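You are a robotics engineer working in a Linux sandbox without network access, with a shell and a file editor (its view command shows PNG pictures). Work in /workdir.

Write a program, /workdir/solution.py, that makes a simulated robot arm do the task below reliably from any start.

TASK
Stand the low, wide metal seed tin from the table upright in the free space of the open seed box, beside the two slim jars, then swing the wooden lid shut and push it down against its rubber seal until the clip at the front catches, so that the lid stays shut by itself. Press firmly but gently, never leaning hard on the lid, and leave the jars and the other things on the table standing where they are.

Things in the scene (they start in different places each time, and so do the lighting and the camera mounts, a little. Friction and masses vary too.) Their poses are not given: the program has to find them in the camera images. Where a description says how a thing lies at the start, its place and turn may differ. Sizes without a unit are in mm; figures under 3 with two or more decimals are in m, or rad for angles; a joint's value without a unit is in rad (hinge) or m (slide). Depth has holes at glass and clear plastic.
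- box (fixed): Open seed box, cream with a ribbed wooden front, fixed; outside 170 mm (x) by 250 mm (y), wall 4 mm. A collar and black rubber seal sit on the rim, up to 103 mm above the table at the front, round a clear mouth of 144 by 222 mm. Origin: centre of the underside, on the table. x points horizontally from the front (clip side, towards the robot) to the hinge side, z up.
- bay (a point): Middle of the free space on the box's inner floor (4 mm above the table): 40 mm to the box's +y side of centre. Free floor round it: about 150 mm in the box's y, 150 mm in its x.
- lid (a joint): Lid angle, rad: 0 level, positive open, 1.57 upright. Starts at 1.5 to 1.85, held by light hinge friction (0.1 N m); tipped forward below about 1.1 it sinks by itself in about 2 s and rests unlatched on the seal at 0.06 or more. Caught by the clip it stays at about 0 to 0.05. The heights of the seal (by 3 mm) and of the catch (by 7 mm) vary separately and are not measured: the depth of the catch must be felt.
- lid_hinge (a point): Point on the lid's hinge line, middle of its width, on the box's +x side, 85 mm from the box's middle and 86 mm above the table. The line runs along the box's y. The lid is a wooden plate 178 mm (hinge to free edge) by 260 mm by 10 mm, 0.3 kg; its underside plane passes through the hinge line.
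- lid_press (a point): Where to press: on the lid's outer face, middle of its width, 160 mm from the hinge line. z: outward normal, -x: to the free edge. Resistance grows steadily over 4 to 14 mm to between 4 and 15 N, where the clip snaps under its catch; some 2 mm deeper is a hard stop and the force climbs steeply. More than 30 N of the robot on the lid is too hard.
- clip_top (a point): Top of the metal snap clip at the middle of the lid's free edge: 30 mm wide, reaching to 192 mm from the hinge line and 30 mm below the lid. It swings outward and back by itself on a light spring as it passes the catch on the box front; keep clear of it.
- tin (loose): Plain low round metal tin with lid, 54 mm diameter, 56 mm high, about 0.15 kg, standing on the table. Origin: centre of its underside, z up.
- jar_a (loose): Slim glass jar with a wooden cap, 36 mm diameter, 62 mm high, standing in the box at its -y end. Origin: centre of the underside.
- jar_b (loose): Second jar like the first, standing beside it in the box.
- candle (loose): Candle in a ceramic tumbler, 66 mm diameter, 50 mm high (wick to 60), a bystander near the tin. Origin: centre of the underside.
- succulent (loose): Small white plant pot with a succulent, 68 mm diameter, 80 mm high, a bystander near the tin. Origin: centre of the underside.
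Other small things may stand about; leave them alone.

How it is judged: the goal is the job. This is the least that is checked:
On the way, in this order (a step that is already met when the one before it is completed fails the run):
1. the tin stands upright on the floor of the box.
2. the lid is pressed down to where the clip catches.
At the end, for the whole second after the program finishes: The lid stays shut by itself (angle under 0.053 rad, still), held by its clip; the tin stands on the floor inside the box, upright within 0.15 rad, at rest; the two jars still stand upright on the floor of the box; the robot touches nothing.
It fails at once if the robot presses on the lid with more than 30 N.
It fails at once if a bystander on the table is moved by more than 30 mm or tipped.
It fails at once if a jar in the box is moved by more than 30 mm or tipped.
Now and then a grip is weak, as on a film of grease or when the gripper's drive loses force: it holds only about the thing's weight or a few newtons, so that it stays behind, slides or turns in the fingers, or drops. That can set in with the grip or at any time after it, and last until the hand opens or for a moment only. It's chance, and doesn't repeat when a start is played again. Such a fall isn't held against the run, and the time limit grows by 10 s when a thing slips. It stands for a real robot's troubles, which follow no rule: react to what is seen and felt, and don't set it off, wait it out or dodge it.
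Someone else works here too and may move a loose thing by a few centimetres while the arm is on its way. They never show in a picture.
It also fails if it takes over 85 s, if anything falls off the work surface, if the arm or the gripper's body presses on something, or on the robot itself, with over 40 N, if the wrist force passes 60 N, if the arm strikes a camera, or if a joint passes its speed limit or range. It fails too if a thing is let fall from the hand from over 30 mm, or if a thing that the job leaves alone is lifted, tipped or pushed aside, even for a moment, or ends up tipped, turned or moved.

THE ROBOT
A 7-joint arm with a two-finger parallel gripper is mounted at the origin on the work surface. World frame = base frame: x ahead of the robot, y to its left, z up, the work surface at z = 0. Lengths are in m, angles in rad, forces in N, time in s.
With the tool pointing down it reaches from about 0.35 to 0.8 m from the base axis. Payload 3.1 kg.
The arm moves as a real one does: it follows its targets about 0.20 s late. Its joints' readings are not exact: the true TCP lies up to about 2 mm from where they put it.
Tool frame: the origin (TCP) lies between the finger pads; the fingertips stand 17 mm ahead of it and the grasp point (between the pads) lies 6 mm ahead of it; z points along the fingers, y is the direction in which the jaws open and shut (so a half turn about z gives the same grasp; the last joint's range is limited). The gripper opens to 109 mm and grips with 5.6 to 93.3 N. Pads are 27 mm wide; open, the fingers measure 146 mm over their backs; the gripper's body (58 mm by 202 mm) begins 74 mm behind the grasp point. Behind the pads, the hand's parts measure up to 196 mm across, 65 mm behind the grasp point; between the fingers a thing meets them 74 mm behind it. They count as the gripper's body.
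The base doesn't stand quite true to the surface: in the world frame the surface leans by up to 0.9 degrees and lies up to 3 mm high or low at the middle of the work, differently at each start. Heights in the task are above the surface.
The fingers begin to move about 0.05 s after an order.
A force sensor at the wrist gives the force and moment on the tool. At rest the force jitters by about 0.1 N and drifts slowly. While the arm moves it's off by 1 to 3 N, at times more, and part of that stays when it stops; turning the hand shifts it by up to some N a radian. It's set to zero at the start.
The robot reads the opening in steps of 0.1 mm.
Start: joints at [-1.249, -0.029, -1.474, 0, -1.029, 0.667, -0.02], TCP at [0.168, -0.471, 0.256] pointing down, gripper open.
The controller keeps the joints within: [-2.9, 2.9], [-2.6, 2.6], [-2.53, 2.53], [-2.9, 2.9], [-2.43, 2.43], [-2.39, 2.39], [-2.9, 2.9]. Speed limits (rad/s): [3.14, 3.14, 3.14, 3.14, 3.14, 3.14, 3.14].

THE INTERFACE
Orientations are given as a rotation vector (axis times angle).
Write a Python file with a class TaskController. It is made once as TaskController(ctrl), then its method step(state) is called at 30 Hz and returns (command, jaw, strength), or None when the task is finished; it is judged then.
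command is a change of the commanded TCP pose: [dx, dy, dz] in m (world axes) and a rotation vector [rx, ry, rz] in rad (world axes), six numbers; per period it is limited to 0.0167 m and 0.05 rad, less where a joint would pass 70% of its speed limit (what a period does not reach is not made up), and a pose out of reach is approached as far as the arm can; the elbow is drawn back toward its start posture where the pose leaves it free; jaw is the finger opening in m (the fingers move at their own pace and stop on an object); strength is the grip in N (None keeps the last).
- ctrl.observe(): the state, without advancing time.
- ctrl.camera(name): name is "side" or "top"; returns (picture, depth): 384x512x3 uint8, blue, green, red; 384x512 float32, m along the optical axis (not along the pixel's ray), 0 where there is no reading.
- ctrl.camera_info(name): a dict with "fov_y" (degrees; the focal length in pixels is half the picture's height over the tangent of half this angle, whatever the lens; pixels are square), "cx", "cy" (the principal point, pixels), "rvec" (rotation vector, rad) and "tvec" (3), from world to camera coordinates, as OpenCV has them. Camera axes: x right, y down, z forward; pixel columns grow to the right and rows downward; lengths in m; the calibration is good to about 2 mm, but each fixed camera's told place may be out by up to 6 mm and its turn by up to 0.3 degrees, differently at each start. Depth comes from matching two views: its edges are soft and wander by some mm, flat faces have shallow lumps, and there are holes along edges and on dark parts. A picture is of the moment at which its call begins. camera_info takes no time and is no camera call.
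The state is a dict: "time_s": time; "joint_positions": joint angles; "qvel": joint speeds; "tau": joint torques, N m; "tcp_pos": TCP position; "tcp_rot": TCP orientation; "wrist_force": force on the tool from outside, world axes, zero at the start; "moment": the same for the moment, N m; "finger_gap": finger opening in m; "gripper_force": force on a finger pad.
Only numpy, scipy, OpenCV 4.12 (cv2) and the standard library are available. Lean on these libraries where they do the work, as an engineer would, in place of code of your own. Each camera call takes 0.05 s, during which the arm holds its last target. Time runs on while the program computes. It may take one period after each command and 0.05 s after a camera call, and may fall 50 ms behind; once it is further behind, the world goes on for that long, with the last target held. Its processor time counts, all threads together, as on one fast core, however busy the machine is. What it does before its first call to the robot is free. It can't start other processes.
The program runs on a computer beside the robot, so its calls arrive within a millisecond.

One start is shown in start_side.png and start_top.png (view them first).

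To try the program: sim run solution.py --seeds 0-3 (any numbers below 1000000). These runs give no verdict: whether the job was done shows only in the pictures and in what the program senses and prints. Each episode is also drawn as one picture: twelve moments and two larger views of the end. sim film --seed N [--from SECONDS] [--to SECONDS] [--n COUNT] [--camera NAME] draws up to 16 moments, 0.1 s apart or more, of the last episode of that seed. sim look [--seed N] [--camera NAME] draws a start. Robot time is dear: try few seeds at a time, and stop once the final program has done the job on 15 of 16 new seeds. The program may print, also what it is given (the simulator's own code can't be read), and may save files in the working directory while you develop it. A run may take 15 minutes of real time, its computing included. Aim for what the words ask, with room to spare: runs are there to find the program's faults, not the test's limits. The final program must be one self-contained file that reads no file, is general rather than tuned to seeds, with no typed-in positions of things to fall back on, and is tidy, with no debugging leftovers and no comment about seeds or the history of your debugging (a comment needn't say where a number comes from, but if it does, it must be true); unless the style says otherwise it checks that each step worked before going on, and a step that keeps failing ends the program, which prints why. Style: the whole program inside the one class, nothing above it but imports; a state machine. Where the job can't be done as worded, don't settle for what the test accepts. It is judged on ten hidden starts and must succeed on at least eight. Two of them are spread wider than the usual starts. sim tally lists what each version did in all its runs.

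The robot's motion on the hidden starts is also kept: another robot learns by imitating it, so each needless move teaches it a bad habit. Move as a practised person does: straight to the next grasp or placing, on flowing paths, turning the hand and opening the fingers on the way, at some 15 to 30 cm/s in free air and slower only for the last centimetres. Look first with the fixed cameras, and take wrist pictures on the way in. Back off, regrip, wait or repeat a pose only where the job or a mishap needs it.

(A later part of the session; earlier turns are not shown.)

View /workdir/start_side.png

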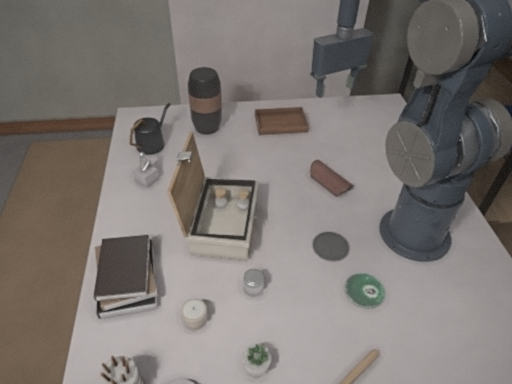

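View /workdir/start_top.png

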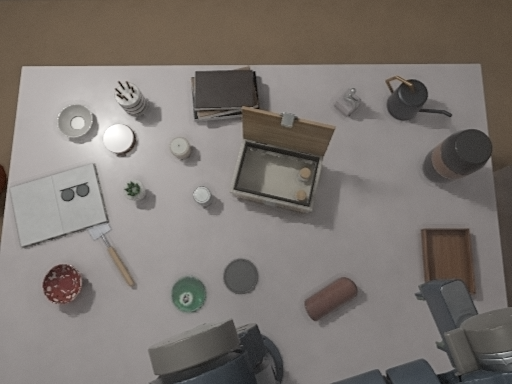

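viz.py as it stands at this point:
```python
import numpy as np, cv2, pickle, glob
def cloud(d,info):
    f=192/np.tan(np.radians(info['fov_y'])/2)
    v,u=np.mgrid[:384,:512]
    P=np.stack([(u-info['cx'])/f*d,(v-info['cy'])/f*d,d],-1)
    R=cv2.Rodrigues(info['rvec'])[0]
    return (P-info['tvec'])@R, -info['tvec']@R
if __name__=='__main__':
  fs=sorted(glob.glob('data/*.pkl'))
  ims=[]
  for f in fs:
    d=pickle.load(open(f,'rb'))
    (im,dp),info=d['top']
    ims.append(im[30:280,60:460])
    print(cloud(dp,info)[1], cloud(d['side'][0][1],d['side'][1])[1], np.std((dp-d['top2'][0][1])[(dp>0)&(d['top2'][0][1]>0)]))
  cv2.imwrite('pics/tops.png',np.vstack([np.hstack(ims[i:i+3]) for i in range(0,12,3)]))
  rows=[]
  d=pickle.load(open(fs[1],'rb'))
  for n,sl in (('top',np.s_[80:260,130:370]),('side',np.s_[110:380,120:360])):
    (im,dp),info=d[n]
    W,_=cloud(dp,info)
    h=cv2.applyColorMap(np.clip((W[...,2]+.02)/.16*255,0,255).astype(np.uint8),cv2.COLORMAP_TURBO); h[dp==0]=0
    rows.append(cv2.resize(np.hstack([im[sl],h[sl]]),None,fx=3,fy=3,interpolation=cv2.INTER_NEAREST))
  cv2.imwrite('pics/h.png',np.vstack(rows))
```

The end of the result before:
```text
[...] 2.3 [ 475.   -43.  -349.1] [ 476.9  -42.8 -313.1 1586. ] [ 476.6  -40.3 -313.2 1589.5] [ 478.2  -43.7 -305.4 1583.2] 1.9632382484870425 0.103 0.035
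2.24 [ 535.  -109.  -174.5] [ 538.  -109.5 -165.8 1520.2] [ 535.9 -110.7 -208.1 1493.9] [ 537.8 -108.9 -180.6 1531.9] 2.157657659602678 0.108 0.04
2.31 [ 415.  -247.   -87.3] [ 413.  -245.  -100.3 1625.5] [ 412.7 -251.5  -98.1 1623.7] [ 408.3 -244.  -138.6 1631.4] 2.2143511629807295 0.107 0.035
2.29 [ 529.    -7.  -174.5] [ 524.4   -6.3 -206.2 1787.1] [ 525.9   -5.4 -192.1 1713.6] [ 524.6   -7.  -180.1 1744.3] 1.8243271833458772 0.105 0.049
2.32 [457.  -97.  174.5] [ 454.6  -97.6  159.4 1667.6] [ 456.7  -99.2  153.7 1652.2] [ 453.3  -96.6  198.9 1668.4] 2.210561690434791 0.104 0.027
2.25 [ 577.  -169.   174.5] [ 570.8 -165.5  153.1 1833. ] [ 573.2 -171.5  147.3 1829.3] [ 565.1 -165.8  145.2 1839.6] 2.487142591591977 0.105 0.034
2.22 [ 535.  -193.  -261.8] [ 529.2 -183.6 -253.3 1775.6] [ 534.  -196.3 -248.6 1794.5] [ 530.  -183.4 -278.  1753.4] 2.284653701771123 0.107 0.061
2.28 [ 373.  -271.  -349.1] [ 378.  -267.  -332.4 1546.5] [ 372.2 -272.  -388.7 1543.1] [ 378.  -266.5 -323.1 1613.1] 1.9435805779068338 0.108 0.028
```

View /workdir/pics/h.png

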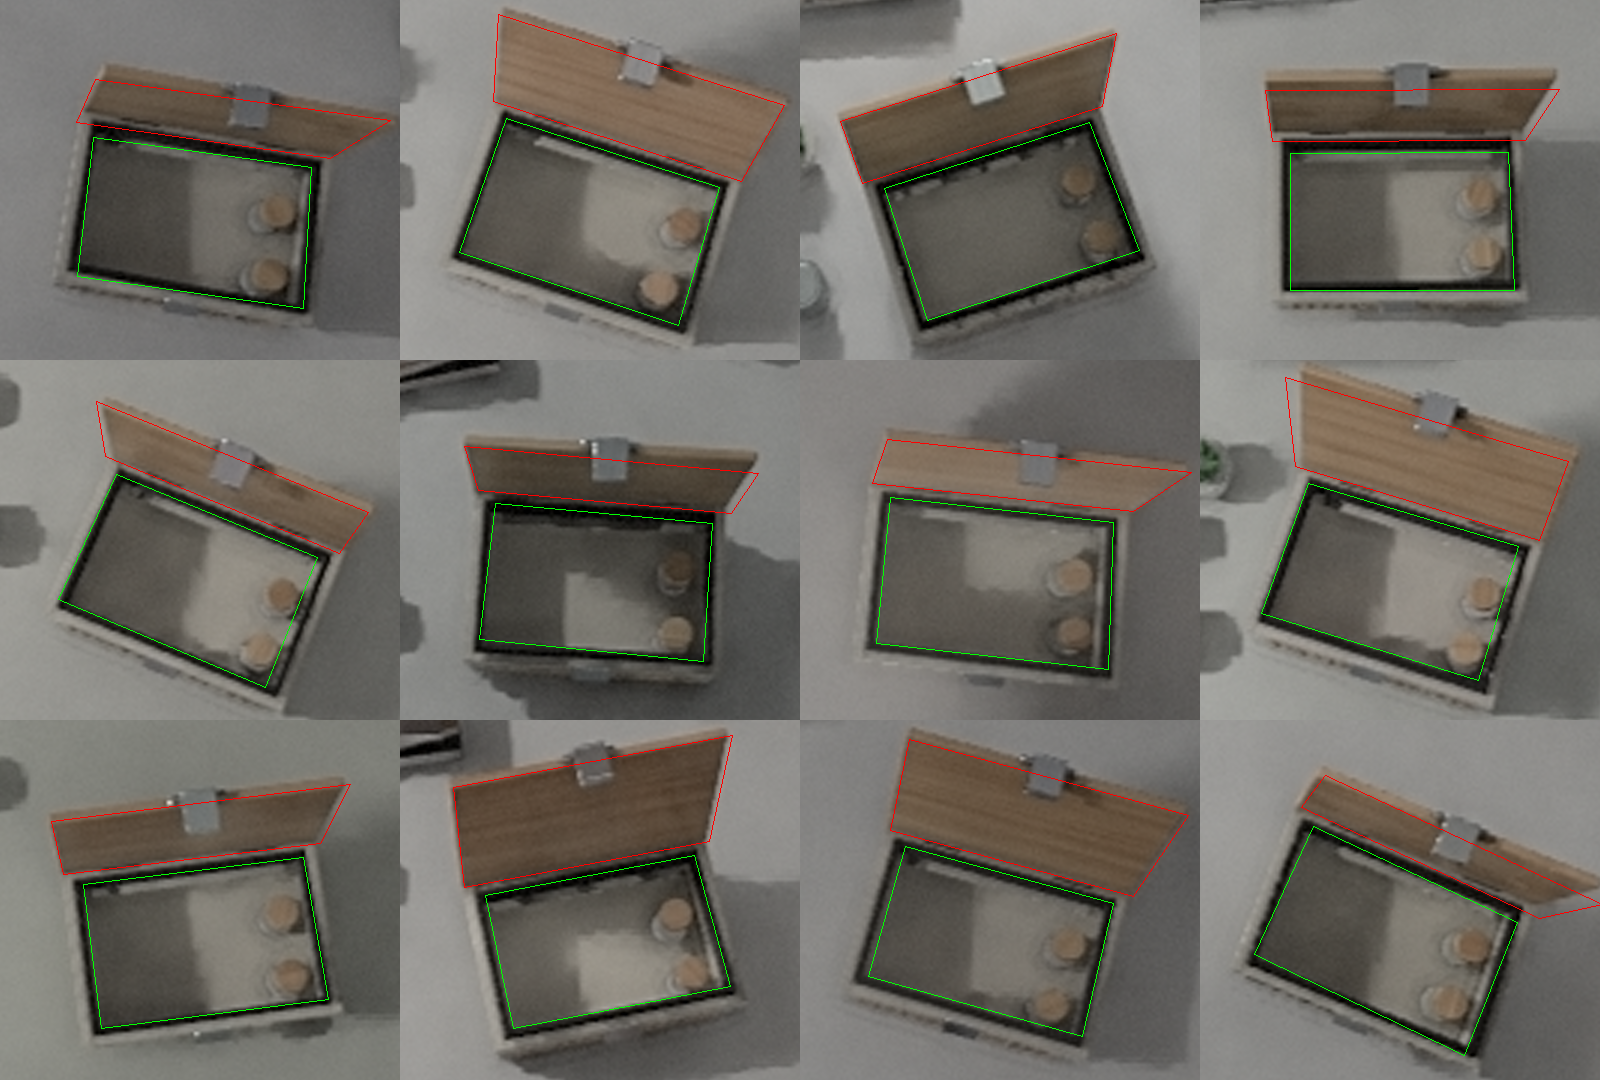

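```bash
cd /workdir; cat > solution.py <<'E'
import cv2
import numpy as np
from scipy import ndimage
from scipy.optimize import least_squares
from scipy.spatial.transform import Rotation


class TaskController:
    """Stands the seed tin in the box, swings the lid shut and presses it until the clip catches."""

    PERIOD = 1 / 30
    CAMERAS = ("top", "side")

    TIN_RADIUS, TIN_HEIGHT = 0.027, 0.056
    BOX_HALF, MOUTH_HALF = (0.085, 0.125), (0.072, 0.111)
    FLOOR, RIM = 0.004, 0.103
    HINGE_X, HINGE_Z = 0.085, 0.086
    LID_LENGTH, LID_HALF_WIDTH, LID_THICKNESS = 0.178, 0.130, 0.010
    CLIP_REACH, CLIP_DROP, CLIP_HALF_WIDTH = 0.192, 0.030, 0.015
    BAY = (-0.012, 0.040)

    TIP, PAD_HALF, FINGER = 0.017, 0.0135, 0.0185
    GRASP_Z, CARRY_Z, HOVER_Z = 0.048, 0.185, 0.120
    JAW_WIDE, JAW_RELEASE, GRIP = 0.092, 0.074, 25.0

    FAST, SLOW, ACCEL = 0.28, 0.06, 0.7
    METRIC = np.array([1, 1, 1, 0.2, 0.2])
    PRESS_RADIUS, PRESS_FORCE = 0.155, 20.0

    CELL, MAP_ORIGIN, MAP_SHAPE = 0.006, np.array([0.2, -0.55]), (120, 190)

    def __init__(self, ctrl):
        self.ctrl = ctrl
        self.state, self.entered, self.now = "survey", 0.0, 0.0
        self.tries = {}
        self.lenses = {name: self.lens(name) for name in self.CAMERAS}
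        self.table = (Rotation.identity(), np.zeros(3))
        self.jaw = 0.109
        self.path, self.speed = None, 0.0
        self.sent = None
        self.history = []

    # ------------------------------------------------------------------ state machine

    def step(self, state):
        self.sense(state)
        getattr(self, "do_" + self.state)()
        if self.state == "finished":
            return None
        return self.command(), self.jaw, self.GRIP

    def enter(self, state):
        self.state, self.entered = state, self.now

    def give_up(self, why):
        print("Stopping:", why)
        self.enter("finished")

    def may_retry(self, what, limit):
        self.tries[what] = self.tries.get(what, 0) + 1
        if self.tries[what] > limit:
            self.give_up(what + ", again and again")
        return self.state != "finished"

    def do_survey(self):
        views = {name: self.ctrl.camera(name) for name in self.CAMERAS}
        self.level_cameras(views)
        self.sense(self.ctrl.observe())
        self.goal = self.pose.copy()
        self.sent = None
        if not self.find_box(views):
            self.may_retry("the box is not in view", 3)
            return
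        self.map_obstacles(views)
        self.tin = self.find_tin(views)
        if self.tin is None:
            self.may_retry("the tin is not in view", 3)
            return
        self.plan_reach()

    def plan_reach(self):
        self.sightings = {name: [] for name in self.CAMERAS}
        self.last_look, self.looks = self.now, 0
        self.aim = self.tin.copy()
        yaw = self.grasp_yaw()
        grasp = np.array([*self.tin, self.GRASP_Z, yaw, 0])
        routes = []
        for hover_z in (self.HOVER_Z, 0.17, 0.23, 0.31):
            hover = np.array([*self.tin, hover_z, yaw, 0])
            routes.append([hover])
            for share in (0.4, 0.6, 0.8):
                for z in (0.22, 0.27, 0.32):
                    via = self.goal + share * (hover - self.goal)
                    via[2] = max(z, via[2])
                    routes.append([via, hover])
        route = self.best_route(routes, [grasp], self.JAW_WIDE, 0.02)
        self.jaw = self.JAW_WIDE
        self.follow([(p, self.FAST) for p in route] + [(grasp + [0, 0, 0.035, 0, 0], 0.18), (grasp, 0.09)])
        self.enter("reach")

    def do_reach(self):
        if self.now - self.last_look > 0.25 and self.pose[2] > 0.09:
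            self.watch_tin()
        if self.settled(0.003):
            self.jaw = 0.0
            self.enter("grip")

    def do_grip(self):
        if self.pad_force > 0.6 * self.GRIP and self.now - self.entered > 0.2:
            self.plan_carry()

    def plan_carry(self):
        yaw = self.nearest_yaw(self.box[2] + np.pi / 2, self.goal[3])
        above = self.in_box(*self.BAY, self.CARRY_Z, yaw)
        lifted = np.array([*self.goal[:2], self.CARRY_Z, *self.goal[3:]])
        routes = [[lifted - [0, 0, drop, 0, 0], above] for drop in (0.0,)]
        for x in (self.BAY[0], -0.05):
            for y in (0.16, 0.21, 0.26):
                for share in (0, 0.5, 1):
                    routes.append([lifted, self.in_box(x, y, self.CARRY_Z, lifted[3] + share * (yaw - lifted[3])), above])
        route = self.best_route(routes, [self.in_box(*self.BAY, 0.13, yaw)], 2 * self.TIN_RADIUS, 0.015, True)
        down = self.GRASP_Z + self.FLOOR
        self.follow([(p, self.FAST) for p in route]
                    + [(self.in_box(*self.BAY, down + 0.015, yaw), 0.15), (self.in_box(*self.BAY, down - 0.02, yaw), 0.025)])
        self.zero = None
        self.enter("carry")

    def do_carry(self):
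        if self.gap < 0.04:
            return self.give_up("lost")
        if self.zero is None and self.remaining() < 0.09:
            self.zero = self.force.copy()
        if self.zero is not None and self.force[2] - self.zero[2] > 4:
            self.halt()
            self.jaw = self.JAW_RELEASE
            self.enter("release")

    def do_release(self):
        if self.gap > self.JAW_RELEASE - 0.006:
            self.plan_hook()

    def on_lid(self, angle, radius, standoff=0.0):
        """Pose whose fingertips touch the lid's outer face."""
        out = self.LID_THICKNESS + standoff
        x = self.HINGE_X - radius * np.cos(angle) + out * np.sin(angle)
        z = self.HINGE_Z + radius * np.sin(angle) + out * np.cos(angle)
        yaw = self.nearest_yaw(self.box[2] + np.pi / 2, self.goal[3])
        return self.in_box(x + self.PAD_HALF * min(1, angle), 0, z + self.TIP, yaw)

    def plan_hook(self):
        yaw = self.goal[3]
        top = self.HINGE_Z + self.LID_LENGTH + self.TIP + 0.03
        behind = self.on_lid(self.lid, self.PRESS_RADIUS, 0.025)
        over = behind.copy()
        over[2] = top
        legs = [(self.in_box(*self.BAY, 0.14, yaw), 0.2), (self.in_box(0.02, 0, top, yaw), self.FAST),
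                (over, self.FAST), (behind, 0.15)]
        legs += [(self.on_lid(a, self.PRESS_RADIUS), 0.15) for a in np.linspace(self.lid - 0.15, 0.25, 8)]
        legs += [(self.on_lid(0.17, self.PRESS_RADIUS), 0.06)]
        self.follow(legs)
        self.enter("swing")

    def do_swing(self):
        if self.remaining() < 0.001:
            self.zero = self.force.copy()
            self.path = None
            self.enter("press")

    def do_press(self):
        force = self.force[2] - self.zero[2]
        self.goal[2] -= np.clip(0.001 * (self.PRESS_FORCE + 2 - force), -0.01, 0.012) * self.PERIOD
        if force > self.PRESS_FORCE:
            self.follow([(self.goal + [0, 0, 0.02, 0, 0], 0.02), (self.goal + [0, 0, 0.08, 0, 0], 0.2)])
            self.enter("leave")

    def do_leave(self):
        if self.settled(0.01):
            self.enter("finished")

    def do_finished(self):
        pass

    # ------------------------------------------------------------------ motion

    @staticmethod
    def attitude(pose):
        """Tool orientation for a pose (x, y, z, yaw of the jaw axis, pitch about it)."""
        return Rotation.from_euler("ZYX", [pose[3] + np.pi / 2, pose[4], np.pi])

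    @staticmethod
    def nearest_yaw(yaw, near):
        return near + (yaw - near + np.pi / 2) % np.pi - np.pi / 2

    def sense(self, state):
        lean, origin = self.table
        self.dt, self.now = state["time_s"] - self.now, state["time_s"]
        self.measured = (np.array(state["tcp_pos"]), Rotation.from_rotvec(state["tcp_rot"]))
        self.tool = lean.inv() * self.measured[1]
        axis = self.tool.apply([0, 1, 0])
        self.pose = np.array([*lean.inv().apply(state["tcp_pos"] - origin), np.arctan2(axis[1], axis[0]), 0])
        self.force = np.array(state["wrist_force"])
        self.gap, self.pad_force = state["finger_gap"], state["gripper_force"]

    def round_corners(self, points, radius=0.06):
        """Densely sampled curve through the poses with rounded corners, and the leg each sample is on."""
        points = np.array(points)
        lengths = np.maximum(np.linalg.norm(np.diff(points, axis=0) * self.METRIC, axis=1), 1e-9)
        knots = np.r_[0, np.cumsum(lengths)]
        s = np.linspace(0, knots[-1], int(knots[-1] / 0.002) + 3)
        curve = np.column_stack([np.interp(s, knots, column) for column in points.T])
        headings = np.diff(points, axis=0) / lengths[:, None]
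        for i in range(1, len(points) - 1):
            r = min(radius, lengths[i - 1] / 2, lengths[i] / 2)
            curve += np.outer(np.maximum(r - abs(s - knots[i]), 0) ** 2 / (4 * r), headings[i] - headings[i - 1])
        return curve, np.clip(np.searchsorted(knots, s) - 1, 0, len(lengths) - 1)

    def follow(self, legs):
        """Starts a flowing move along legs, each a pose and the top speed on the way to it."""
        curve, leg = self.round_corners([self.goal] + [pose for pose, _ in legs])
        steps = np.diff(curve, axis=0) * self.METRIC
        ds = np.maximum(np.linalg.norm(steps, axis=1), 1e-9)
        bend = np.linalg.norm(np.diff(steps / ds[:, None], axis=0), axis=1) / ds[1:]
        limit = np.array([speed for _, speed in legs])[leg]
        limit[1:-1] = np.minimum(limit[1:-1], np.sqrt(1.5 * self.ACCEL / (bend + 1e-6)))
        limit[-1] = 0.01
        s = np.r_[0, np.cumsum(ds)]
        braking = np.minimum.accumulate((limit ** 2 + 2 * self.ACCEL * s)[::-1])[::-1]
        self.path, self.progress = (s, curve, np.sqrt(braking - 2 * self.ACCEL * s)), 0.0

    def remaining(self):
        return 0.0 if self.path is None else self.path[0][-1] - self.progress

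    def settled(self, tolerance):
        if self.remaining() > 0:
            self.moved = self.now
            return False
        return np.linalg.norm(self.pose[:3] - self.goal[:3]) < tolerance or self.now - self.moved > 0.5

    def halt(self):
        self.path, self.speed = None, 0.0

    def command(self):
        if self.remaining() > 0:
            s, curve, limit = self.path
            self.speed = min(self.speed + self.ACCEL * self.PERIOD, np.interp(self.progress, s, limit))
            self.progress = min(self.progress + min(self.speed * max(self.dt, self.PERIOD), 0.016), s[-1])
            self.goal = np.array([np.interp(self.progress, s, column) for column in curve.T])
        else:
            self.speed = 0.0
        lean, origin = self.table
        if self.sent is None:
            self.sent = self.measured
        shift = lean.apply(self.goal[:3]) + origin - self.sent[0]
        turn = (lean * self.attitude(self.goal) * self.sent[1].inv()).as_rotvec()
        shift *= min(1, 0.0166 / (np.linalg.norm(shift) + 1e-12))
        turn *= min(1, 0.0499 / (np.linalg.norm(turn) + 1e-12))
        self.sent = (self.sent[0] + shift, Rotation.from_rotvec(turn) * self.sent[1])
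        return np.r_[shift, turn]

    # ------------------------------------------------------------------ planning

    def in_box(self, x, y, z, yaw=0.0):
        c, s = np.cos(self.box[2]), np.sin(self.box[2])
        return np.array([self.box[0] + c * x - s * y, self.box[1] + s * x + c * y, z, yaw, 0.0])

    @staticmethod
    def relative(points, x, y, yaw):
        dx, dy = points[..., 0] - x, points[..., 1] - y
        return np.cos(yaw) * dx + np.sin(yaw) * dy, np.cos(yaw) * dy - np.sin(yaw) * dx

    def clearance(self, poses, gap, loaded=False):
        """Distance of the upright hand from the nearest obstacle, for each pose."""
        low, high = poses[:, :2].min(0) - 0.14, poses[:, :2].max(0) + 0.14
        things = self.obstacles
        things = things[(things[:, :2] > low).all(1) & (things[:, :2] < high).all(1)
                        & (things[:, 2] > poses[:, 2].min() - 0.09)]
        x, y, z, yaw, _ = poses.T[:, :, None].astype(np.float32)
        along, across = np.abs(self.relative(things, x, y, yaw))
        parts = [(gap / 2 + self.FINGER, self.PAD_HALF, -self.TIP), (0.101, 0.029, 0.059), (0.04, 0.04, 0.15)]
        if loaded:
            parts.append((self.TIN_RADIUS, self.TIN_RADIUS, -self.GRASP_Z))
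        squares = [np.maximum(along - length, 0) ** 2 + np.maximum(across - width, 0) ** 2
                   + np.maximum(z + bottom - things[:, 2], 0) ** 2 for length, width, bottom in parts]
        return np.sqrt(np.min(squares, axis=(0, 2), initial=1.0))

    def grasp_yaw(self):
        ideal = self.nearest_yaw(self.box[2] + np.pi / 2, np.arctan2(self.tin[1], self.tin[0]) + np.pi / 2)
        turns = np.radians(np.arange(-90, 91, 7.5))
        poses = np.array([[*self.tin, self.GRASP_Z, ideal + turn, 0] for turn in turns])
        room = self.clearance(poses, self.JAW_WIDE)
        return ideal + turns[np.argmax(np.minimum(room, 0.028) - 0.006 * abs(turns))]

    def best_route(self, routes, ending, gap, margin, loaded=False):
        """The shortest of the routes that keeps the margin, or else the one with most room."""
        def length(route):
            return np.linalg.norm(np.diff([self.goal, *route, *ending], axis=0) * self.METRIC, axis=1).sum()

        ends = self.clearance(np.array([self.goal, ending[-1]]), gap, loaded).min()
        rooms = []
        routes = sorted(routes, key=length)
        for route in routes:
            curve = self.round_corners([self.goal, *route, *ending])[0]
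            rooms.append(self.clearance(curve[::10], gap, loaded).min())
            if rooms[-1] >= min(margin, ends - 0.002):
                break
        return routes[int(np.argmax(rooms))]

    # ------------------------------------------------------------------ perception

    def lens(self, name):
        """The camera's place and the ray of each pixel, scaled to unit depth."""
        info = self.ctrl.camera_info(name)
        focal = 192 / np.tan(np.radians(info["fov_y"]) / 2)
        v, u = np.mgrid[:384, :512]
        rays = np.dstack([(u - info["cx"]) / focal, (v - info["cy"]) / focal, np.ones(u.shape)])
        rotation = Rotation.from_rotvec(info["rvec"]).as_matrix()
        return -np.asarray(info["tvec"]) @ rotation, (rays @ rotation).astype(np.float32)

    def cloud(self, name, depth, stride=1):
        eye, rays = self.lenses[name]
        depth = depth[::stride, ::stride]
        return (eye + rays[::stride, ::stride] * depth[..., None])[depth > 0]

    def level_cameras(self, views):
        """Fits the table in each view and moves the cameras into a frame in which it is z = 0."""
        def frame(plane):
            return Rotation.from_rotvec([plane[1], -plane[0], 0]), np.array([0, 0, plane[2]])

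        planes = []
        for name, (_, depth) in views.items():
            self.lenses[name] = eye, rays = self.lens(name)
            p = self.cloud(name, depth, 4)
            p = p[(abs(p[:, 0] - 0.5) < 0.3) & (abs(p[:, 1]) < 0.5) & (abs(p[:, 2]) < 0.03)]
            design, flat = np.c_[p[:, :2], np.ones(len(p))], np.ones(len(p), bool)
            for tolerance in (0.012, 0.007, 0.005, 0.005):
                plane = np.linalg.lstsq(design[flat], p[flat, 2], rcond=None)[0]
                flat = abs(design @ plane - p[:, 2]) < tolerance
            lean, origin = frame(plane)
            self.lenses[name] = (eye - origin) @ lean.as_matrix(), rays @ lean.as_matrix().astype(np.float32)
            planes.append(plane)
        self.table = frame(np.mean(planes, axis=0))

    def height_map(self, points):
        """Greatest height in each cell of the work area, NaN where nothing is seen."""
        cells = np.floor((points[:, :2] - self.MAP_ORIGIN) / self.CELL).astype(int)
        keep = (cells >= 0).all(1) & (cells < self.MAP_SHAPE).all(1) & (points[:, 2] < 0.3)
        heights = np.full(self.MAP_SHAPE, -1.0)
        np.maximum.at(heights, tuple(cells[keep].T), points[keep, 2])
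        return np.where(heights > -1, heights, np.nan)

    def cell_centres(self):
        return self.MAP_ORIGIN + (np.dstack(np.indices(self.MAP_SHAPE)) + 0.5) * self.CELL

    def find_box(self, views):
        """Matches the rim and the raised lid in the height map, then fits both to the points."""
        clouds = [self.cloud(name, views[name][1]) for name in self.CAMERAS]
        heights = self.height_map(np.vstack(clouds))
        layers = [(heights > 0.07) & (heights < 0.115), ~(heights > 0.07), heights > 0.13]
        patch = np.dstack(np.mgrid[-28:29, -28:29]) * self.CELL
        best, guess = 0.0, None
        for yaw in np.radians(np.arange(-60, 61, 6)):
            x, y = self.relative(patch, 0, 0, yaw)
            y = abs(y)
            rim = (abs(x) < self.BOX_HALF[0]) & (y < self.BOX_HALF[1]) & ((x < -self.MOUTH_HALF[0]) | (y > self.MOUTH_HALF[1]))
            kernels = [rim, (abs(x) < 0.06) & (y < 0.1), (x > 0.075) & (x < 0.11) & (y < self.BOX_HALF[1])]
            score = sum(weight * cv2.filter2D(layer.astype(np.float32), -1, kernel / kernel.sum(), borderType=cv2.BORDER_CONSTANT)
                        for layer, kernel, weight in zip(layers, kernels, (1, 1, 0.5)))
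            if score.max() > best:
                best, guess = score.max(), [*self.cell_centres().reshape(-1, 2)[score.argmax()], yaw]
        if best < 1.8:
            return False

        rims = []
        for p in clouds:
            p = p[p[:, 2] > 0.07]
            x, y = self.relative(p, *guess)
            top = 0.094 - 0.09 * x
            rims.append(p[(x > -0.1) & (x < 0.06) & (abs(y) < 0.14) & (abs(p[:, 2] - top) < 0.012)
                          & ((x < -0.055) | (abs(y) > 0.095)) & (abs(y) > 0.025)])
        p = clouds[0][clouds[0][:, 2] > 0.115]
        x, y = self.relative(p, *guess)
        plate = p[(abs(x - 0.1) < 0.055) & (abs(y) < 0.115) & (p[:, 2] < 0.235)]
        middle = np.add(self.BOX_HALF, self.MOUTH_HALF) / 2

        def misfit(q):
            errors = []
            for p, sign in zip(rims, (1, -1)):
                x, y = self.relative(p, *(q[:2] + sign * q[4:]), q[2])
                errors.append(np.maximum(-x - middle[0], abs(y) - middle[1]))
            x, _ = self.relative(plate, *(q[:2] + q[4:]), q[2])
            errors.append((x - self.HINGE_X) * np.sin(q[3]) + (plate[:, 2] - self.HINGE_Z) * np.cos(q[3]))
            return np.concatenate(errors + [q[4:]])

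        fit = least_squares(misfit, [*guess, 1.68, 0, 0], loss="soft_l1", f_scale=0.005, x_scale=[1, 1, 8, 8, 1, 1]).x
        self.box, self.lid = fit[:3], fit[3]
        for name, sign in zip(self.CAMERAS, (1, -1)):
            self.lenses[name][0][:2] -= sign * fit[4:]
        return 1.2 < self.lid < 2.1

    def map_obstacles(self, views):
        """Obstacles as upright columns (x, y, top): the box from its model, the rest as seen."""
        maps = [self.height_map(self.cloud(name, views[name][1])) for name in self.CAMERAS]
        self.heights = np.nan_to_num(np.fmin(*maps))
        centres = self.cell_centres()
        x, y = self.relative(centres, *self.box)
        lid_x = self.HINGE_X - self.LID_LENGTH * np.cos(self.lid)
        on_box = (x > -0.105) & (x < max(lid_x, self.HINGE_X) + 0.035) & (abs(y) < 0.145)
        on_hand = np.linalg.norm(centres - self.pose[:2], axis=-1) < 0.14
        seen = (self.heights > 0.02) & ~on_box & ~(on_hand & (self.heights > 0.1))
        self.clutter = np.c_[centres[seen], self.heights[seen]]
        model = [(x, y, self.RIM) for x in np.linspace(-0.085, 0.085, 12) for y in (-0.125, -0.111, 0.111, 0.125)]
        model += [(x, y, self.RIM) for x in (-0.085, -0.072) for y in np.linspace(-0.125, 0.125, 16)]
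        plate = [(r, out, y) for r in np.linspace(0, self.LID_LENGTH, 4) for out in (0, self.LID_THICKNESS)
                 for y in np.linspace(-self.LID_HALF_WIDTH, self.LID_HALF_WIDTH, 16)]
        plate += [(self.CLIP_REACH, out, y * self.CLIP_HALF_WIDTH) for out in (-self.CLIP_DROP, -0.01, 0.01) for y in (-1, 0, 1)]
        c, s = np.cos(self.lid), np.sin(self.lid)
        model += [(self.HINGE_X - r * c + out * s, y, self.HINGE_Z + r * s + out * c) for r, out, y in plate]
        self.box_columns = np.array([self.in_box(*p)[:3] for p in model])

    def outline(self, name, view, xy, base=0.0):
        """Centre, diameter, top height, roughness and greenness of the round thing near xy, or None."""
        eye, rays = self.lenses[name]
        level = base + 0.75 * self.TIN_HEIGHT
        coarse = rays[::4, ::4]
        miss = eye[:2] + coarse[..., :2] * ((level - eye[2]) / coarse[..., 2:]) - xy
        v, u = 4 * np.array(np.unravel_index(np.argmin((miss ** 2).sum(-1)), miss.shape[:2]))
        window = np.s_[max(v - 36, 0):v + 37, max(u - 36, 0):u + 37]
        picture, depth, rays = view[0][window], view[1][window], rays[window]
        nearest = ndimage.distance_transform_edt(depth == 0, return_distances=False, return_indices=True)
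        z = eye[2] + rays[..., 2] * depth[tuple(nearest)] - base
        spots = eye[:2] + rays[..., :2] * ((level - eye[2]) / rays[..., 2:])
        raised = (z > self.TIN_HEIGHT / 2) & (z < 0.09)
        for reach in (0.03, 0.03, 0.035, 0.04, 0.044, 0.044):
            distance = np.linalg.norm(spots - xy, axis=-1)
            body = raised & (distance < reach)
            if body.sum() < 30:
                return None
            xy = spots[body].mean(0)
        if (z[distance < 0.042] > 0.09).sum() > 3:
            return None
        slant = (xy - eye[:2]) / (eye[2] - level)
        sideways = np.array([-slant[1], slant[0]]) / np.linalg.norm(slant)
        pixel = abs(np.linalg.det([np.gradient(spots, axis=k)[body].mean(0) for k in (0, 1)]))
        skirt = np.linalg.norm(slant) * self.TIN_HEIGHT / 2
        diameter = 2 * (np.sqrt(skirt ** 2 + np.pi * pixel * body.sum()) - skirt) / np.pi
        core = np.linalg.norm(spots - xy - slant * self.TIN_HEIGHT / 4, axis=-1) < 0.017
        blue, green, red = picture[core].mean(0)
        return xy, diameter, np.median(z[core]), z[core].std(), (2 * green - red - blue) / (red + green + blue)

    def unlike_tin(self, shape):
        _, diameter, height, _, green = shape
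        return ((diameter - 2 * self.TIN_RADIUS) / 0.004) ** 2 + ((height - self.TIN_HEIGHT) / 0.003) ** 2 + (green / 0.04) ** 2

    def find_tin(self, views):
        tin_high = (abs(self.heights - self.TIN_HEIGHT) < 0.018).astype(float)
        response = ndimage.gaussian_filter(tin_high, 2.5) - ndimage.gaussian_filter(tin_high, 7)
        peaks = (response == ndimage.maximum_filter(response, 7)) & (response > 0.25)
        best, found = 16.0, None
        for xy in self.cell_centres()[peaks]:
            shapes = [self.outline(name, view, xy) for name, view in views.items()]
            shapes = [shape for shape in shapes if shape is not None]
            if shapes:
                score = np.mean([self.unlike_tin(shape) for shape in shapes])
                if score < best:
                    best, found = score, np.mean([shape[0] for shape in shapes], axis=0)
        if found is not None:
            others = self.clutter[np.linalg.norm(self.clutter[:, :2] - found, axis=1) > 0.042]
            self.obstacles = np.vstack([others, self.box_columns]).astype(np.float32)
        return found

    def watch_tin(self):
        self.looks += 1
        name = self.CAMERAS[self.looks % 2]
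        shape = self.outline(name, self.ctrl.camera(name), self.tin)
        self.last_look = self.now
        if shape is not None and self.unlike_tin(shape) < 12 and np.linalg.norm(shape[0] - self.tin) > 0.009:
            self.tin = shape[0]
            self.plan_reach()
E
cat > off.py <<'E'
import pickle,glob,time,numpy as np,sys
from solution import TaskController as T
np.set_printoptions(precision=1,suppress=True,linewidth=200)
class C:
    def __init__(s,d):s.d=d
    def camera(s,n):return s.d[n][0]
    def camera_info(s,n):return s.d[n][1]
    def observe(s):return s.d['st']
class D(T):
    def outline(s,*a,**k):
        r=T.outline(s,*a,**k)
        if len(sys.argv)>1: print('    ',a[0],None if r is None else (r[0]*1000,np.array(r[1:])*1000,round(s.unlike_tin(r),1)))
        return r
for f in sorted(glob.glob('data/*.pkl')):
    d=pickle.load(open(f,'rb'));c=D(C(d));t=time.process_time();c.step(d['st'])
    print(c.state,'box',c.box*1000,round(c.lid,3),'tin',c.tin*1000,'yaw',np.degrees(c.path[1][-1,3]-c.box[2]).round(),'room',c.clearance(c.path[1][::5],.092).min().round(3),round(time.process_time()-t,3))
E
OMP_NUM_THREADS=1 python3 off.py v
```

```text
     top (array([224.4, 597.1]), array([  48.8,   41.1,    7.6, -145.6]), np.float64(39.6))
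     side None
     top None
     side None
     top None
     side (array([ 429.5, -404.7]), array([62. , 61.9,  5.4,  1.5]), np.float64(7.9))
     top (array([516.6, 206.4]), array([59.3, 48.6,  2.3,  7.9]), np.float64(7.9))
     side (array([509.5, 203.4]), array([60.4, 51.5,  2. ,  5.4]), np.float64(4.8))
     top (array([573.6, 344.8]), array([52.9, 56.7,  2.7, -3.5]), np.float64(0.1))
     side (array([568.1, 340.2]), array([53.4, 57.3,  2.3, -4. ]), np.float64(0.2))
     top (array([635.4, 223.3]), array([ 60.7,  61. ,   4.2, 206.3]), np.float64(32.2))
     side (array([631.4, 220.5]), array([ 60.2,  59. ,   3.7, 151.9]), np.float64(17.8))
     top (array([831. , 146.4]), array([ 76.9,  74.1,   4.6, -16.2]), np.float64(69.2))
     side (array([825.9, 156.4]), array([ 73.4,  74.2,   3.3, -12.5]), np.float64(60.4))
     top (array([852.2,  12.5]), array([ 74.9,  74.3,   3. , -25.7]), np.float64(64.9))
     side (array([851.3,  -2.6]), array([ 71.8,  76.5,   2.1, -29.5]), np.float64(66.9))
     top None
     side (array([ 886.7, -320.3]), array([64.8, 57.5,  6.2, -9.8]), np.float64(7.6))
     top None
     side (array([ 887.7, -321.9]), array([65.1, 60. ,  6.2, -9.3]), np.float64(9.5))
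     top (array([913.8, 157.7]), array([ 76.5,  73.1,   2.9, -27.5]), np.float64(64.6))
     side (array([903.1, 163.9]), array([72.9, 72.9,  5.5, -9. ]), np.float64(54.4))
reach box [ 439.1 -283.  -299.5] 1.539 tin [570.9 342.5] yaw 90.0 room 0.053 0.186
     top (array([213.9, 580.4]), array([  47.1,   35.6,    7. , -158.8]), np.float64(65.1))
     side None
     top None
     side None
     top None
     side (array([ 456.8, -230.7]), array([66.1, 63.6,  7.4, -5.6]), np.float64(15.6))
     top (array([511.2, 164.7]), array([52.3, 58.5,  2.5, -2.7]), np.float64(0.9))
     side (array([506.3, 159. ]), array([52.3, 55.6,  2.1, -8.5]), np.float64(0.2))
     top (array([521.2, 328.1]), array([62. , 50.9,  2.4, 10.5]), np.float64(6.9))
     side (array([516.7, 321. ]), array([61.2, 52.7,  2. ,  3.9]), np.float64(4.5))
     top (array([630.5, 160. ]), array([ 59.3,  60.6,   4. , 162.5]), np.float64(20.6))
     side (array([624.4, 155.3]), array([ 58.7,  57.8,   3.8, 163.8]), np.float64(18.5))
     top (array([821.3, 145.2]), array([ 76.9,  72.4,   5.6, -12.6]), np.float64(62.9))
     side (array([820.7, 148.5]), array([ 73.2,  75.3,   3.2, -18.8]), np.float64(64.7))
     top (array([833. ,  80.8]), array([ 77.6,  75.8,   2.9, -18.7]), np.float64(78.6))
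     side (array([829.8,  82.9]), array([ 73.4,  73.7,   2. , -29.4]), np.float64(59.1))
     top (array([844.5,  14.7]), array([ 76.4,  75.7,   3. , -25.2]), np.float64(74.9))
     side (array([839.6,  -2.3]), array([ 72.8,  77.3,   1.6, -28.6]), np.float64(73.1))
     top None
     side (array([ 851.5, -328.3]), array([61. , 58.9,  5.8,  1. ]), np.float64(4.0))
     top (array([869.9, 153.3]), array([ 76.8,  73.6,   2.8, -21.4]), np.float64(67.2))
     side (array([870.5, 161.9]), array([ 73.4,  73.1,   5.8, -10.7]), np.float64(55.9))
reach box [ 462.8 -101.  -345.6] 1.769 tin [508.8 161.9] yaw 90.0 room 0.025 0.173
     top (array([ 208.8, -252.4]), array([ 73.7,  42.4,   2.6, -68. ]), np.float64(47.8))
     side (array([ 208.7, -240.4]), array([ 58.6,  41.6,   5.5, -82.5]), np.float64(28.8))
     top (array([466.8, 140.2]), array([49.8, 55.5,  2.7, 16.7]), np.float64(1.3))
     side (array([465.6, 134.4]), array([51.4, 58.7,  2. ,  7.9]), np.float64(1.3))
     top None
     side (array([ 508., -212.]), array([65.1, 61.4,  7.2,  3.5]), np.float64(10.9))
     top (array([520.9, 339.2]), array([61.6, 52.2,  2.3, 14.5]), np.float64(5.3))
     side (array([522.3, 336.5]), array([63.8, 50.2,  1.6,  6.3]), np.float64(9.7))
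     top None
     side None
     top (array([618.2, 150.5]), array([ 64.3,  55.5,   4.2, 138.1]), np.float64(18.5))
     side (array([617.2, 149.5]), array([ 59.8,  55.3,   3.7, 129.2]), np.float64(12.6))
     top (array([817.8, 141.8]), array([77.2, 72.5,  4. , -3.8]), np.float64(63.8))
     side (array([819.5, 144.5]), array([ 74. ,  78.1,   4.5, -20.9]), np.float64(79.5))
     top (array([836.5,  12.2]), array([76.2, 74.5,  2.7, -4.6]), np.float64(69.1))
     side (array([838. ,   3.8]), array([ 72. ,  73.3,   1.7, -27.2]), np.float64(54.2))
     top (array([862. , 149.3]), array([79.5, 70.5,  2.8, -5. ]), np.float64(64.3))
     side (array([863., 153.]), array([ 76.3,  75. ,   1.9, -18.5]), np.float64(71.6))
     top None
     side (array([ 883.3, -264.9]), array([61.1, 56.5,  6.3,  2.2]), np.float64(3.2))
     top (array([884.4,  18. ]), array([77.2, 73.6,  2.6, -2.8]), np.float64(68.1))
     side (array([887.7,   3.3]), array([ 73.5,  73.1,   1.8, -26.7]), np.float64(56.9))
     top (array([907.7, 161.5]), array([75.7, 74.2,  3. , -2.9]), np.float64(66.3))
     side (array([893.6, 165.8]), array([ 72.2,  72.4,   6.6, -10.4]), np.float64(50.8))
reach box [516.5 -78.8 283.4] 1.643 tin [466.2 137.3] yaw 23.0 room 0.021 0.177
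     top (array([ 210.6, -261.4]), array([ 71.7,  42.4,   2.6, -80.4]), np.float64(44.2))
     side (array([ 217.3, -251.8]), array([ 55.8,  41.3,   5. , -76.7]), np.float64(27.8))
     top (array([225.5, 594.3]), array([  53.8,   40.3,    5.4, -111.4]), np.float64(35.1))
     side None
     top (array([ 227.2, -287.6]), array([ 71.4,  42. ,   2.7, -80.7]), np.float64(44.9))
     side (array([ 234.4, -282.5]), array([ 52.7,  41.3,   7.3, -72.2]), np.float64(27.2))
     top (array([449.3, 213.3]), array([ 63.5,  58.3,   4.2, 206.3]), np.float64(32.8))
     side (array([446.4, 207.2]), array([ 58. ,  58.5,   4. , 181.6]), np.float64(22.3))
     top None
     side (array([ 512.9, -237.6]), array([64.1, 59. ,  7.5,  7.4]), np.float64(7.4))
     top (array([520.1, 378.4]), array([63.5, 52.3,  2.4, 12. ]), np.float64(7.3))
     side (array([519.9, 371.8]), array([54.9, 52.3,  1.8,  8.8]), np.float64(1.6))
     top None
     side (array([ 581.4, -233. ]), array([63.5, 59.7,  6.3,  7.2]), np.float64(7.2))
     top (array([644.9, 296.8]), array([54.2, 54.9,  2.7,  4.4]), np.float64(0.2))
     side (array([645.3, 292.3]), array([53.5, 56.9,  1.9, -0.3]), np.float64(0.1))
     top (array([817.5, 140.8]), array([ 76.8,  74.9,   6. , -10.4]), np.float64(72.2))
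     side (array([822.2, 146.4]), array([ 72.2,  74.6,   2.2, -10.8]), np.float64(59.5))
     top (array([822.9,  97.8]), array([ 77.6,  73. ,   4.4, -11.6]), np.float64(67.1))
     side (array([829.6, 104.2]), array([ 73. ,  76.8,   1.9, -19.8]), np.float64(71.0))
     top (array([841.5,   4. ]), array([ 76.3,  75.7,   2.8, -17.2]), np.float64(74.2))
     side (array([841.6,  -2.9]), array([ 71.5,  74.9,   3. , -19.3]), np.float64(59.3))
     top None
     side (array([ 893.1, -345. ]), array([57.5, 54.2,  5.1,  0.2]), np.float64(1.1))
     top (array([895. , 155.2]), array([ 77.1,  74.6,   3. , -16.6]), np.float64(72.2))
     side (array([891. , 159.4]), array([71.8, 71.1,  6.5, -5.9]), np.float64(45.2))
     top (array([912.9, 102.2]), array([ 78.2,  73.8,   2.7, -17.9]), np.float64(72.3))
     side (array([910.3, 105.5]), array([ 73.3,  74. ,   2.2, -20.6]), np.float64(59.4))
reach box [ 548.4 -112.    29.3] 1.546 tin [645.1 294.5] yaw 90.0 room 0.039 0.186
     top (array([ 209.5, -251.7]), array([ 74.6,  42.3,   2.5, -85.1]), np.float64(51.9))
     side (array([ 213.4, -245.3]), array([ 58.1,  42.3,   3.9, -69.5]), np.float64(24.9))
     top (array([222.7, 598.7]), array([  50. ,   40.9,    7.4, -101.4]), np.float64(32.8))
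     side None
     top (array([282.8, 594. ]), array([ 49.4,  38.2,   6.3, -89.3]), np.float64(41.5))
     side None
     top None
     side None
     top None
     side (array([ 467.3, -169.3]), array([64.6, 60.4,  6.8, -0.4]), np.float64(9.2))
     top (array([515.2, 325. ]), array([ 53.5,  58.3,   2.8, -11.5]), np.float64(0.7))
     side (array([509.9, 322.5]), array([ 52.7,  55.6,   2. , -15.8]), np.float64(0.3))
     top (array([528.9, 214.8]), array([ 60.6,  56.7,   4.1, 155.7]), np.float64(17.9))
     side (array([521.6, 209.1]), array([ 62.5,  58.8,   4.5, 114.6]), np.float64(13.6))
     top (array([670.4, 250.1]), array([61.2, 51.6,  2.9, 11.2]), np.float64(5.4))
     side (array([667.1, 250.4]), array([61.8, 52.2,  2. ,  5.3]), np.float64(5.4))
     top (array([818.5, 139.9]), array([ 77.6,  71.5,   6.1, -13.5]), np.float64(61.6))
     side (array([816.9, 144.5]), array([ 74.3,  76.1,   4. , -16.1]), np.float64(70.9))
     top None
     side (array([ 830.3, -336.6]), array([61. , 55.3,  6.3, -0.1]), np.float64(3.1))
     top (array([837.9,  10. ]), array([ 76.1,  73.3,   2.4, -20.7]), np.float64(64.0))
     side (array([837. ,  -0.4]), array([ 72. ,  73.2,   1.7, -16.7]), np.float64(53.4))
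     top (array([910.7,  19.6]), array([ 76.5,  71.2,   2.9, -23.5]), np.float64(57.4))
     side (array([912. ,   4.6]), array([ 72.4,  74.9,   1.5, -19.2]), np.float64(61.3))
     top (array([906.9, 154. ]), array([ 76.6,  74.5,   2.7, -20.3]), np.float64(70.0))
     side (array([892.6, 158.9]), array([ 73. ,  74.4,   4.8, -11.3]), np.float64(60.5))
reach box [ 476.8  -44.1 -313. ] 1.578 tin [512.5 323.7] yaw 75.0 room 0.031 0.181
     top (array([ 211.2, -260.7]), array([ 70.3,  42.5,   3.2, -81.6]), np.float64(41.0))
     side (array([ 220.2, -256.5]), array([ 59.5,  42.7,   2.9, -76.1]), np.float64(25.2))
     top (array([213.9, 581.6]), array([  46.3,   35.3,    7.5, -128.2]), np.float64(61.5))
     side None
     top (array([277.9, 597.1]), array([ 53.5,  39.6,   6.1, -88.1]), np.float64(34.6))
     side None
     top (array([425.3, 232.4]), array([ 63.7,  55.6,   4.4, 161.5]), np.float64(22.3))
     side (array([418.6, 230. ]), array([ 61.6,  58. ,   4.4, 162.5]), np.float64(20.6))
     top None
     side (array([ 464.1, -204.9]), array([61.6, 51.7,  9.4,  6.1]), np.float64(5.7))
     top (array([516.4, 397.5]), array([62. , 53.2,  2.7, 13.1]), np.float64(5.0))
     side (array([510.5, 384.4]), array([50.6, 55.1,  2.1,  6.5]), np.float64(0.8))
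     top None
     side (array([ 546., -226.]), array([61.3, 62. ,  5.1,  2.8]), np.float64(7.4))
     top (array([566.7, 139.9]), array([54.2, 57. ,  2.9,  9.6]), np.float64(0.2))
     side (array([562.7, 138.5]), array([53. , 56.4,  2. ,  2.7]), np.float64(0.1))
     top (array([822.6, 142.8]), array([76.9, 73.8,  5.7, -7.8]), np.float64(67.9))
     side (array([820.5, 153.7]), array([ 73.2,  71.7,   2.3, -15.8]), np.float64(50.6))
     top None
     side (array([ 838.7, -300.8]), array([61.9, 58.8,  7.8,  1.4]), np.float64(4.8))
     top (array([844.5,   8.7]), array([ 77. ,  76.7,   2.4, -18.7]), np.float64(80.6))
     side (array([846.1,  -2.9]), array([ 72.1,  76.8,   2. , -24.4]), np.float64(68.9))
     top (array([914.1,  47. ]), array([ 79.1,  71. ,   2.8, -12.5]), np.float64(64.4))
     side (array([909.2,  49.3]), array([ 72.3,  75.8,   2.2, -25.4]), np.float64(64.7))
     top (array([909.8, 151.9]), array([ 76.4,  72.7,   2.9, -10.8]), np.float64(62.4))
     side (array([897.4, 162.7]), array([ 72.2,  73.1,   5.7, -14.1]), np.float64(53.1))
reach box [ 539.2 -106.3 -152.5] 1.511 tin [564.7 139.2] yaw 45.0 room 0.024 0.186
     top (array([214.6, 589. ]), array([  51.9,   38.7,    6.4, -161.9]), np.float64(49.9))
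     side None
     top (array([278.7, 588.2]), array([  49.7,   36.3,    6.5, -117.7]), np.float64(52.8))
     side None
     top None
     side (array([ 361.1, -362.3]), array([62.6, 64.9,  4.3, -1.9]), np.float64(13.3))
     top None
     side (array([ 416.8, -364.8]), array([61.7, 57.3,  4.7, -0.5]), np.float64(3.9))
     top (array([527.6, 260. ]), array([52.5, 55.4,  2.8, -0.1]), np.float64(0.2))
     side (array([529.1, 260.7]), array([54.4, 55.7,  1.8, -6.1]), np.float64(0.0))
     top (array([546.9, 365.8]), array([62. , 51.4,  2.5, 10.7]), np.float64(6.4))
     side (array([548.5, 360.9]), array([54.3, 50.8,  1.9,  4.8]), np.float64(3.0))
     top (array([623.8, 137.9]), array([ 64.1,  57.7,   4.7, 114.9]), np.float64(15.0))
     side (array([626.4, 136.8]), array([ 58.5,  59.9,   4. , 163.5]), np.float64(19.6))
     top (array([818.8, 115.7]), array([78.1, 71. ,  3.5, -6.4]), np.float64(61.4))
     side (array([823.8, 122.5]), array([ 74. ,  74.3,   1.8, -23.2]), np.float64(62.6))
     top None
     side (array([ 888.5, -272.4]), array([62.2, 58. ,  7.4, -4.5]), np.float64(4.7))
     top None
     side (array([ 889.2, -275.2]), array([63.3, 59.6,  7.3, -4.7]), np.float64(6.9))
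     top (array([905. , 155.6]), array([ 76.1,  75.8,   2.4, -16. ]), np.float64(74.4))
     side (array([895.4, 162. ]), array([72.4, 72.6,  5.3, -5.8]), np.float64(52.0))
reach box [ 411.7 -244.3 -100.6] 1.624 tin [528.4 260.3] yaw 128.0 room 0.028 0.171
     top (array([ 211.1, -254.1]), array([ 72.1,  42.7,   3.1, -86.9]), np.float64(44.8))
     side (array([ 213.2, -247. ]), array([ 58.2,  44.6,   6.6, -42.7]), np.float64(16.7))
     top (array([277.2, 595. ]), array([ 51.3,  40.2,   5.7, -62.3]), np.float64(30.5))
     side None
     top (array([455.9, 235.3]), array([62.7, 49.1,  2.6,  5.9]), np.float64(10.1))
     side (array([454.3, 231.9]), array([58.8, 49.6,  2. , 10.5]), np.float64(6.0))
     top None
     side None
     top (array([ 525.9, -113.9]), array([58.3, 58.7, 20.9,  3. ]), np.float64(2.0))
     side (array([ 524. , -132.2]), array([65.7, 61.8,  8.8,  8.4]), np.float64(12.4))
     top (array([561.7, 257.5]), array([55.2, 56.7,  3.1, -3.8]), np.float64(0.2))
     side (array([559.5, 256.9]), array([52.3, 55.5,  1.8,  2. ]), np.float64(0.2))
     top (array([640.4, 215.2]), array([ 62.6,  56.3,   3.8, 144.6]), np.float64(17.6))
     side (array([638.5, 214.1]), array([ 61.6,  59.3,   3.6, 170. ]), np.float64(22.9))
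     top (array([817.6, 145.6]), array([ 77.1,  71.9,   6.2, -17.1]), np.float64(61.8))
     side (array([819.6, 149.3]), array([ 73.7,  73.7,   3.5, -11.1]), np.float64(59.2))
     top (array([836.9,   9.6]), array([ 75.5,  76.2,   2.3, -23. ]), np.float64(74.6))
     side (array([841. ,  -0.8]), array([ 72.1,  74.5,   2. , -21.8]), np.float64(58.9))
     top None
     side (array([ 843. , -309.6]), array([61.1, 52. ,  5.7,  3.7]), np.float64(4.9))
     top (array([908.9, 155.6]), array([ 75.7,  72.3,   2.7, -29.8]), np.float64(59.7))
     side (array([896.7, 161.8]), array([72.8, 73. ,  5. , -7.5]), np.float64(54.2))
reach box [ 526.5   -5.5 -198.9] 1.784 tin [560.6 257.2] yaw 90.0 room 0.023 0.174
     top (array([ 211.9, -257.5]), array([ 72.3,  42.8,   2.5, -80.2]), np.float64(44.3))
     side (array([ 217.1, -255.6]), array([ 59.8,  45.7,   2.7, -58.3]), np.float64(16.0))
     top (array([228.1, 591.4]), array([ 49.3,  35. ,   6.8, -95. ]), np.float64(56.0))
     side None
     top (array([278.7, 588. ]), array([ 52.2,  40.1,   7.4, -74.9]), np.float64(31.7))
     side None
     top (array([421.5, 206.6]), array([59.4, 50.7,  2.9, 14.1]), np.float64(5.0))
     side (array([414. , 205.6]), array([62.5, 50.6,  1.8,  4.9]), np.float64(7.8))
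     top None
     side None
     top (array([474.7, 315.4]), array([ 66.2,  56.6,   5.4, 162.3]), np.float64(25.9))
     side (array([468.9, 314.7]), array([62.7, 57.7,  4.7, 95.9]), np.float64(10.8))
     top None
     side None
     top (array([615.9, 175.9]), array([54. , 57.8,  2.7, 16.1]), np.float64(0.5))
     side (array([612.1, 173.3]), array([53.7, 58.1,  2. ,  7.1]), np.float64(0.5))
     top (array([817. , 128.4]), array([78. , 73.5,  6.1, -6.8]), np.float64(69.8))
     side (array([820., 131.]), array([ 74.4,  75.1,   1.7, -20.3]), np.float64(66.8))
     top (array([838.7,   5.6]), array([ 76.8,  74.2,   2.7, -17. ]), np.float64(69.6))
     side (array([837.7,  -2.9]), array([ 72.7,  72.7,   2.1, -17.1]), np.float64(53.0))
     top None
     side (array([ 856.3, -332.4]), array([60.7, 57.5,  7.6,  3.3]), np.float64(3.1))
     top (array([909.8, 147.9]), array([ 76.4,  74.3,   2.9, -16.5]), np.float64(68.8))
     side (array([890.7, 156.1]), array([73.1, 71. ,  4.3, -9.6]), np.float64(47.8))
reach box [456.2 -93.5 156.2] 1.643 tin [614.  174.6] yaw 90.0 room 0.031 0.191
     top (array([ 208.2, -240.4]), array([ 71.8,  43.6,   2.8, -87.2]), np.float64(41.6))
     side (array([ 217.5, -239. ]), array([ 60.3,  45. ,   3. , -65.5]), np.float64(18.6))
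     top (array([224.3, 595.8]), array([  50.5,   37.1,    5.2, -166.6]), np.float64(57.8))
     side None
     top (array([291.3, 594.1]), array([  49.1,   37.4,    6.2, -127.9]), np.float64(50.2))
     side None
     top (array([435. , 234.2]), array([ 62.2,  57.2,   4.3, 156. ]), np.float64(19.6))
     side (array([431.1, 228.4]), array([61.4, 58.9,  4.3, 99.7]), np.float64(10.6))
     top (array([517.2, 342.2]), array([59.6, 51. ,  2.7, 10.5]), np.float64(4.8))
     side (array([511.8, 341.3]), array([60.4, 52.2,  2.2,  6.3]), np.float64(4.3))
     top None
     side (array([ 538.3, -293.3]), array([63.4, 58.6,  5.3, -0.2]), np.float64(6.2))
     top None
     side (array([ 609.2, -281.7]), array([63.1, 58.5,  7.8, -0.9]), np.float64(5.9))
     top (array([688.4, 114.4]), array([54.3, 55.3,  2.5, -3.1]), np.float64(0.1))
     side (array([684.1, 113.4]), array([53.1, 56.5,  2.1, -7.6]), np.float64(0.1))
     top (array([822.6, 149.3]), array([ 76.2,  72.9,   4.7, -12. ]), np.float64(62.8))
     side (array([821.8, 152.8]), array([ 73.5,  74.4,   2.8, -12.5]), np.float64(61.3))
     top None
     side (array([ 887.2, -334. ]), array([59.7, 62.2,  6.2, -3.2]), np.float64(6.2))
     top (array([875.9,  13.4]), array([ 77. ,  73.9,   2.9, -20.2]), np.float64(68.7))
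     side (array([878.3,   2.9]), array([ 72.5,  75.7,   1.9, -17.3]), np.float64(64.5))
     top None
     side (array([ 887. , -328.2]), array([60.1, 57. ,  6.6, -2.1]), np.float64(2.5))
     top (array([916. , 119.4]), array([ 79.3,  74.5,   2.5, -19.6]), np.float64(78.1))
     side (array([909.1, 122.5]), array([ 73.8,  72.6,   2.4, -20.7]), np.float64(55.6))
     top (array([912.9, 158.7]), array([ 76.4,  75.2,   2.9, -15.8]), np.float64(72.7))
     side (array([895.8, 168. ]), array([72. , 71.9,  6.6, -9.6]), np.float64(48.3))
reach box [ 570.3 -164.7  150.4] 1.813 tin [686.3 113.9] yaw 82.0 room 0.024 0.197
     top (array([ 208.7, -252. ]), array([ 71.2,  41.4,   2.8, -69.9]), np.float64(45.3))
     side (array([ 215.5, -246.4]), array([ 56.4,  43.4,   7.1, -56.6]), np.float64(19.9))
     top (array([ 227.3, -280.4]), array([ 71.3,  42.6,   2.8, -71.7]), np.float64(41.9))
     side (array([ 233.1, -280.6]), array([ 56.8,  46.4,   6.9, -51.8]), np.float64(12.3))
     top (array([285.4, 594.5]), array([  48.8,   35.5,    6. , -105.6]), np.float64(55.5))
     side None
     top None
     side None
     top (array([475.7, 254.6]), array([58.8, 51.5,  2.9,  7.8]), np.float64(3.7))
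     side (array([467.4, 248.4]), array([59.6, 52.1,  2.5,  8.4]), np.float64(3.7))
     top None
     side (array([ 530.3, -306.6]), array([60.9, 61.5,  4.9,  4.8]), np.float64(6.4))
     top (array([540.2, 325.8]), array([61. , 59.3,  4.3, 89.6]), np.float64(9.3))
     side (array([533.8, 314.5]), array([63.5, 58.7,  4.3, 63.7]), np.float64(9.0))
     top (array([575., 137.]), array([52.7, 59.3,  2.9, -3.8]), np.float64(1.3))
     side (array([571.1, 128.8]), array([50.1, 56.8,  2.3, -1.5]), np.float64(1.0))
     top (array([822.2, 147.6]), array([ 76.9,  73.9,   4.7, -12.3]), np.float64(68.5))
     side (array([820., 152.]), array([74.1, 74. ,  3.1, -8.6]), np.float64(61.3))
     top (array([844.2,  11.1]), array([ 77.4,  73. ,   2.4, -21.3]), np.float64(66.7))
     side (array([842.1,   1.4]), array([ 73. ,  71.6,   1.8, -12.1]), np.float64(49.6))
     top None
     side (array([ 878.9, -309.4]), array([59.5, 60.4,  6.6,  4.5]), np.float64(4.1))
reach box [ 533.4 -184.8 -251.8] 1.785 tin [573.1 132.9] yaw 90.0 room 0.024 0.181
     top (array([220.9, 593.7]), array([  54.7,   36.7,    5.7, -167.3]), np.float64(58.8))
     side None
     top (array([272.8, 595.3]), array([  53.9,   40. ,    5.7, -108.5]), np.float64(35.7))
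     side None
     top None
     side (array([ 303.2, -367.6]), array([64.1, 60.5,  4.3,  1.2]), np.float64(8.6))
     top None
     side (array([ 363.5, -391.2]), array([61.7, 66.4,  5. , -2.1]), np.float64(15.8))
     top (array([415. , 176.1]), array([ 64.6,  59.4,   4.8, 134.5]), np.float64(19.6))
     side (array([413.1, 169.1]), array([60.3, 57.8,  4.9, 80.9]), np.float64(6.9))
     top (array([477.7, 245.9]), array([56.4, 56.6,  2.8,  6.1]), np.float64(0.4))
     side (array([476.9, 242.9]), array([55.5, 58.8,  1.7, -2.4]), np.float64(1.0))
     top (array([657. , 166.6]), array([59.4, 50.9,  2.6, 13.9]), np.float64(4.9))
     side (array([654.3, 166.5]), array([58.2, 50.1,  2.1,  5. ]), np.float64(4.9))
     top (array([818.2, 144.9]), array([76.5, 72.5,  5.3, -2.4]), np.float64(62.0))
     side (array([818.7, 148.6]), array([ 74.2,  73.6,   2.3, -13.4]), np.float64(60.1))
     top None
     side (array([ 861.5, -282.4]), array([61.3, 56.4,  6.2, -4.5]), np.float64(3.4))
     top (array([865.7,  16.4]), array([ 78.1,  71. ,   3.3, -19.6]), np.float64(61.6))
     side (array([869.4,   8.7]), array([ 74.5,  75.2,   1.9, -22.8]), np.float64(67.5))
     top (array([895.5, 163.2]), array([ 76.4,  76.6,   2.8, -13.9]), np.float64(78.7))
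     side (array([890.5, 162.7]), array([72.8, 73.1,  5.9, -4.3]), np.float64(54.7))
reach box [ 383.3 -269.  -331.9] 1.55 tin [477.3 244.4] yaw 120.0 room 0.031 0.17
```

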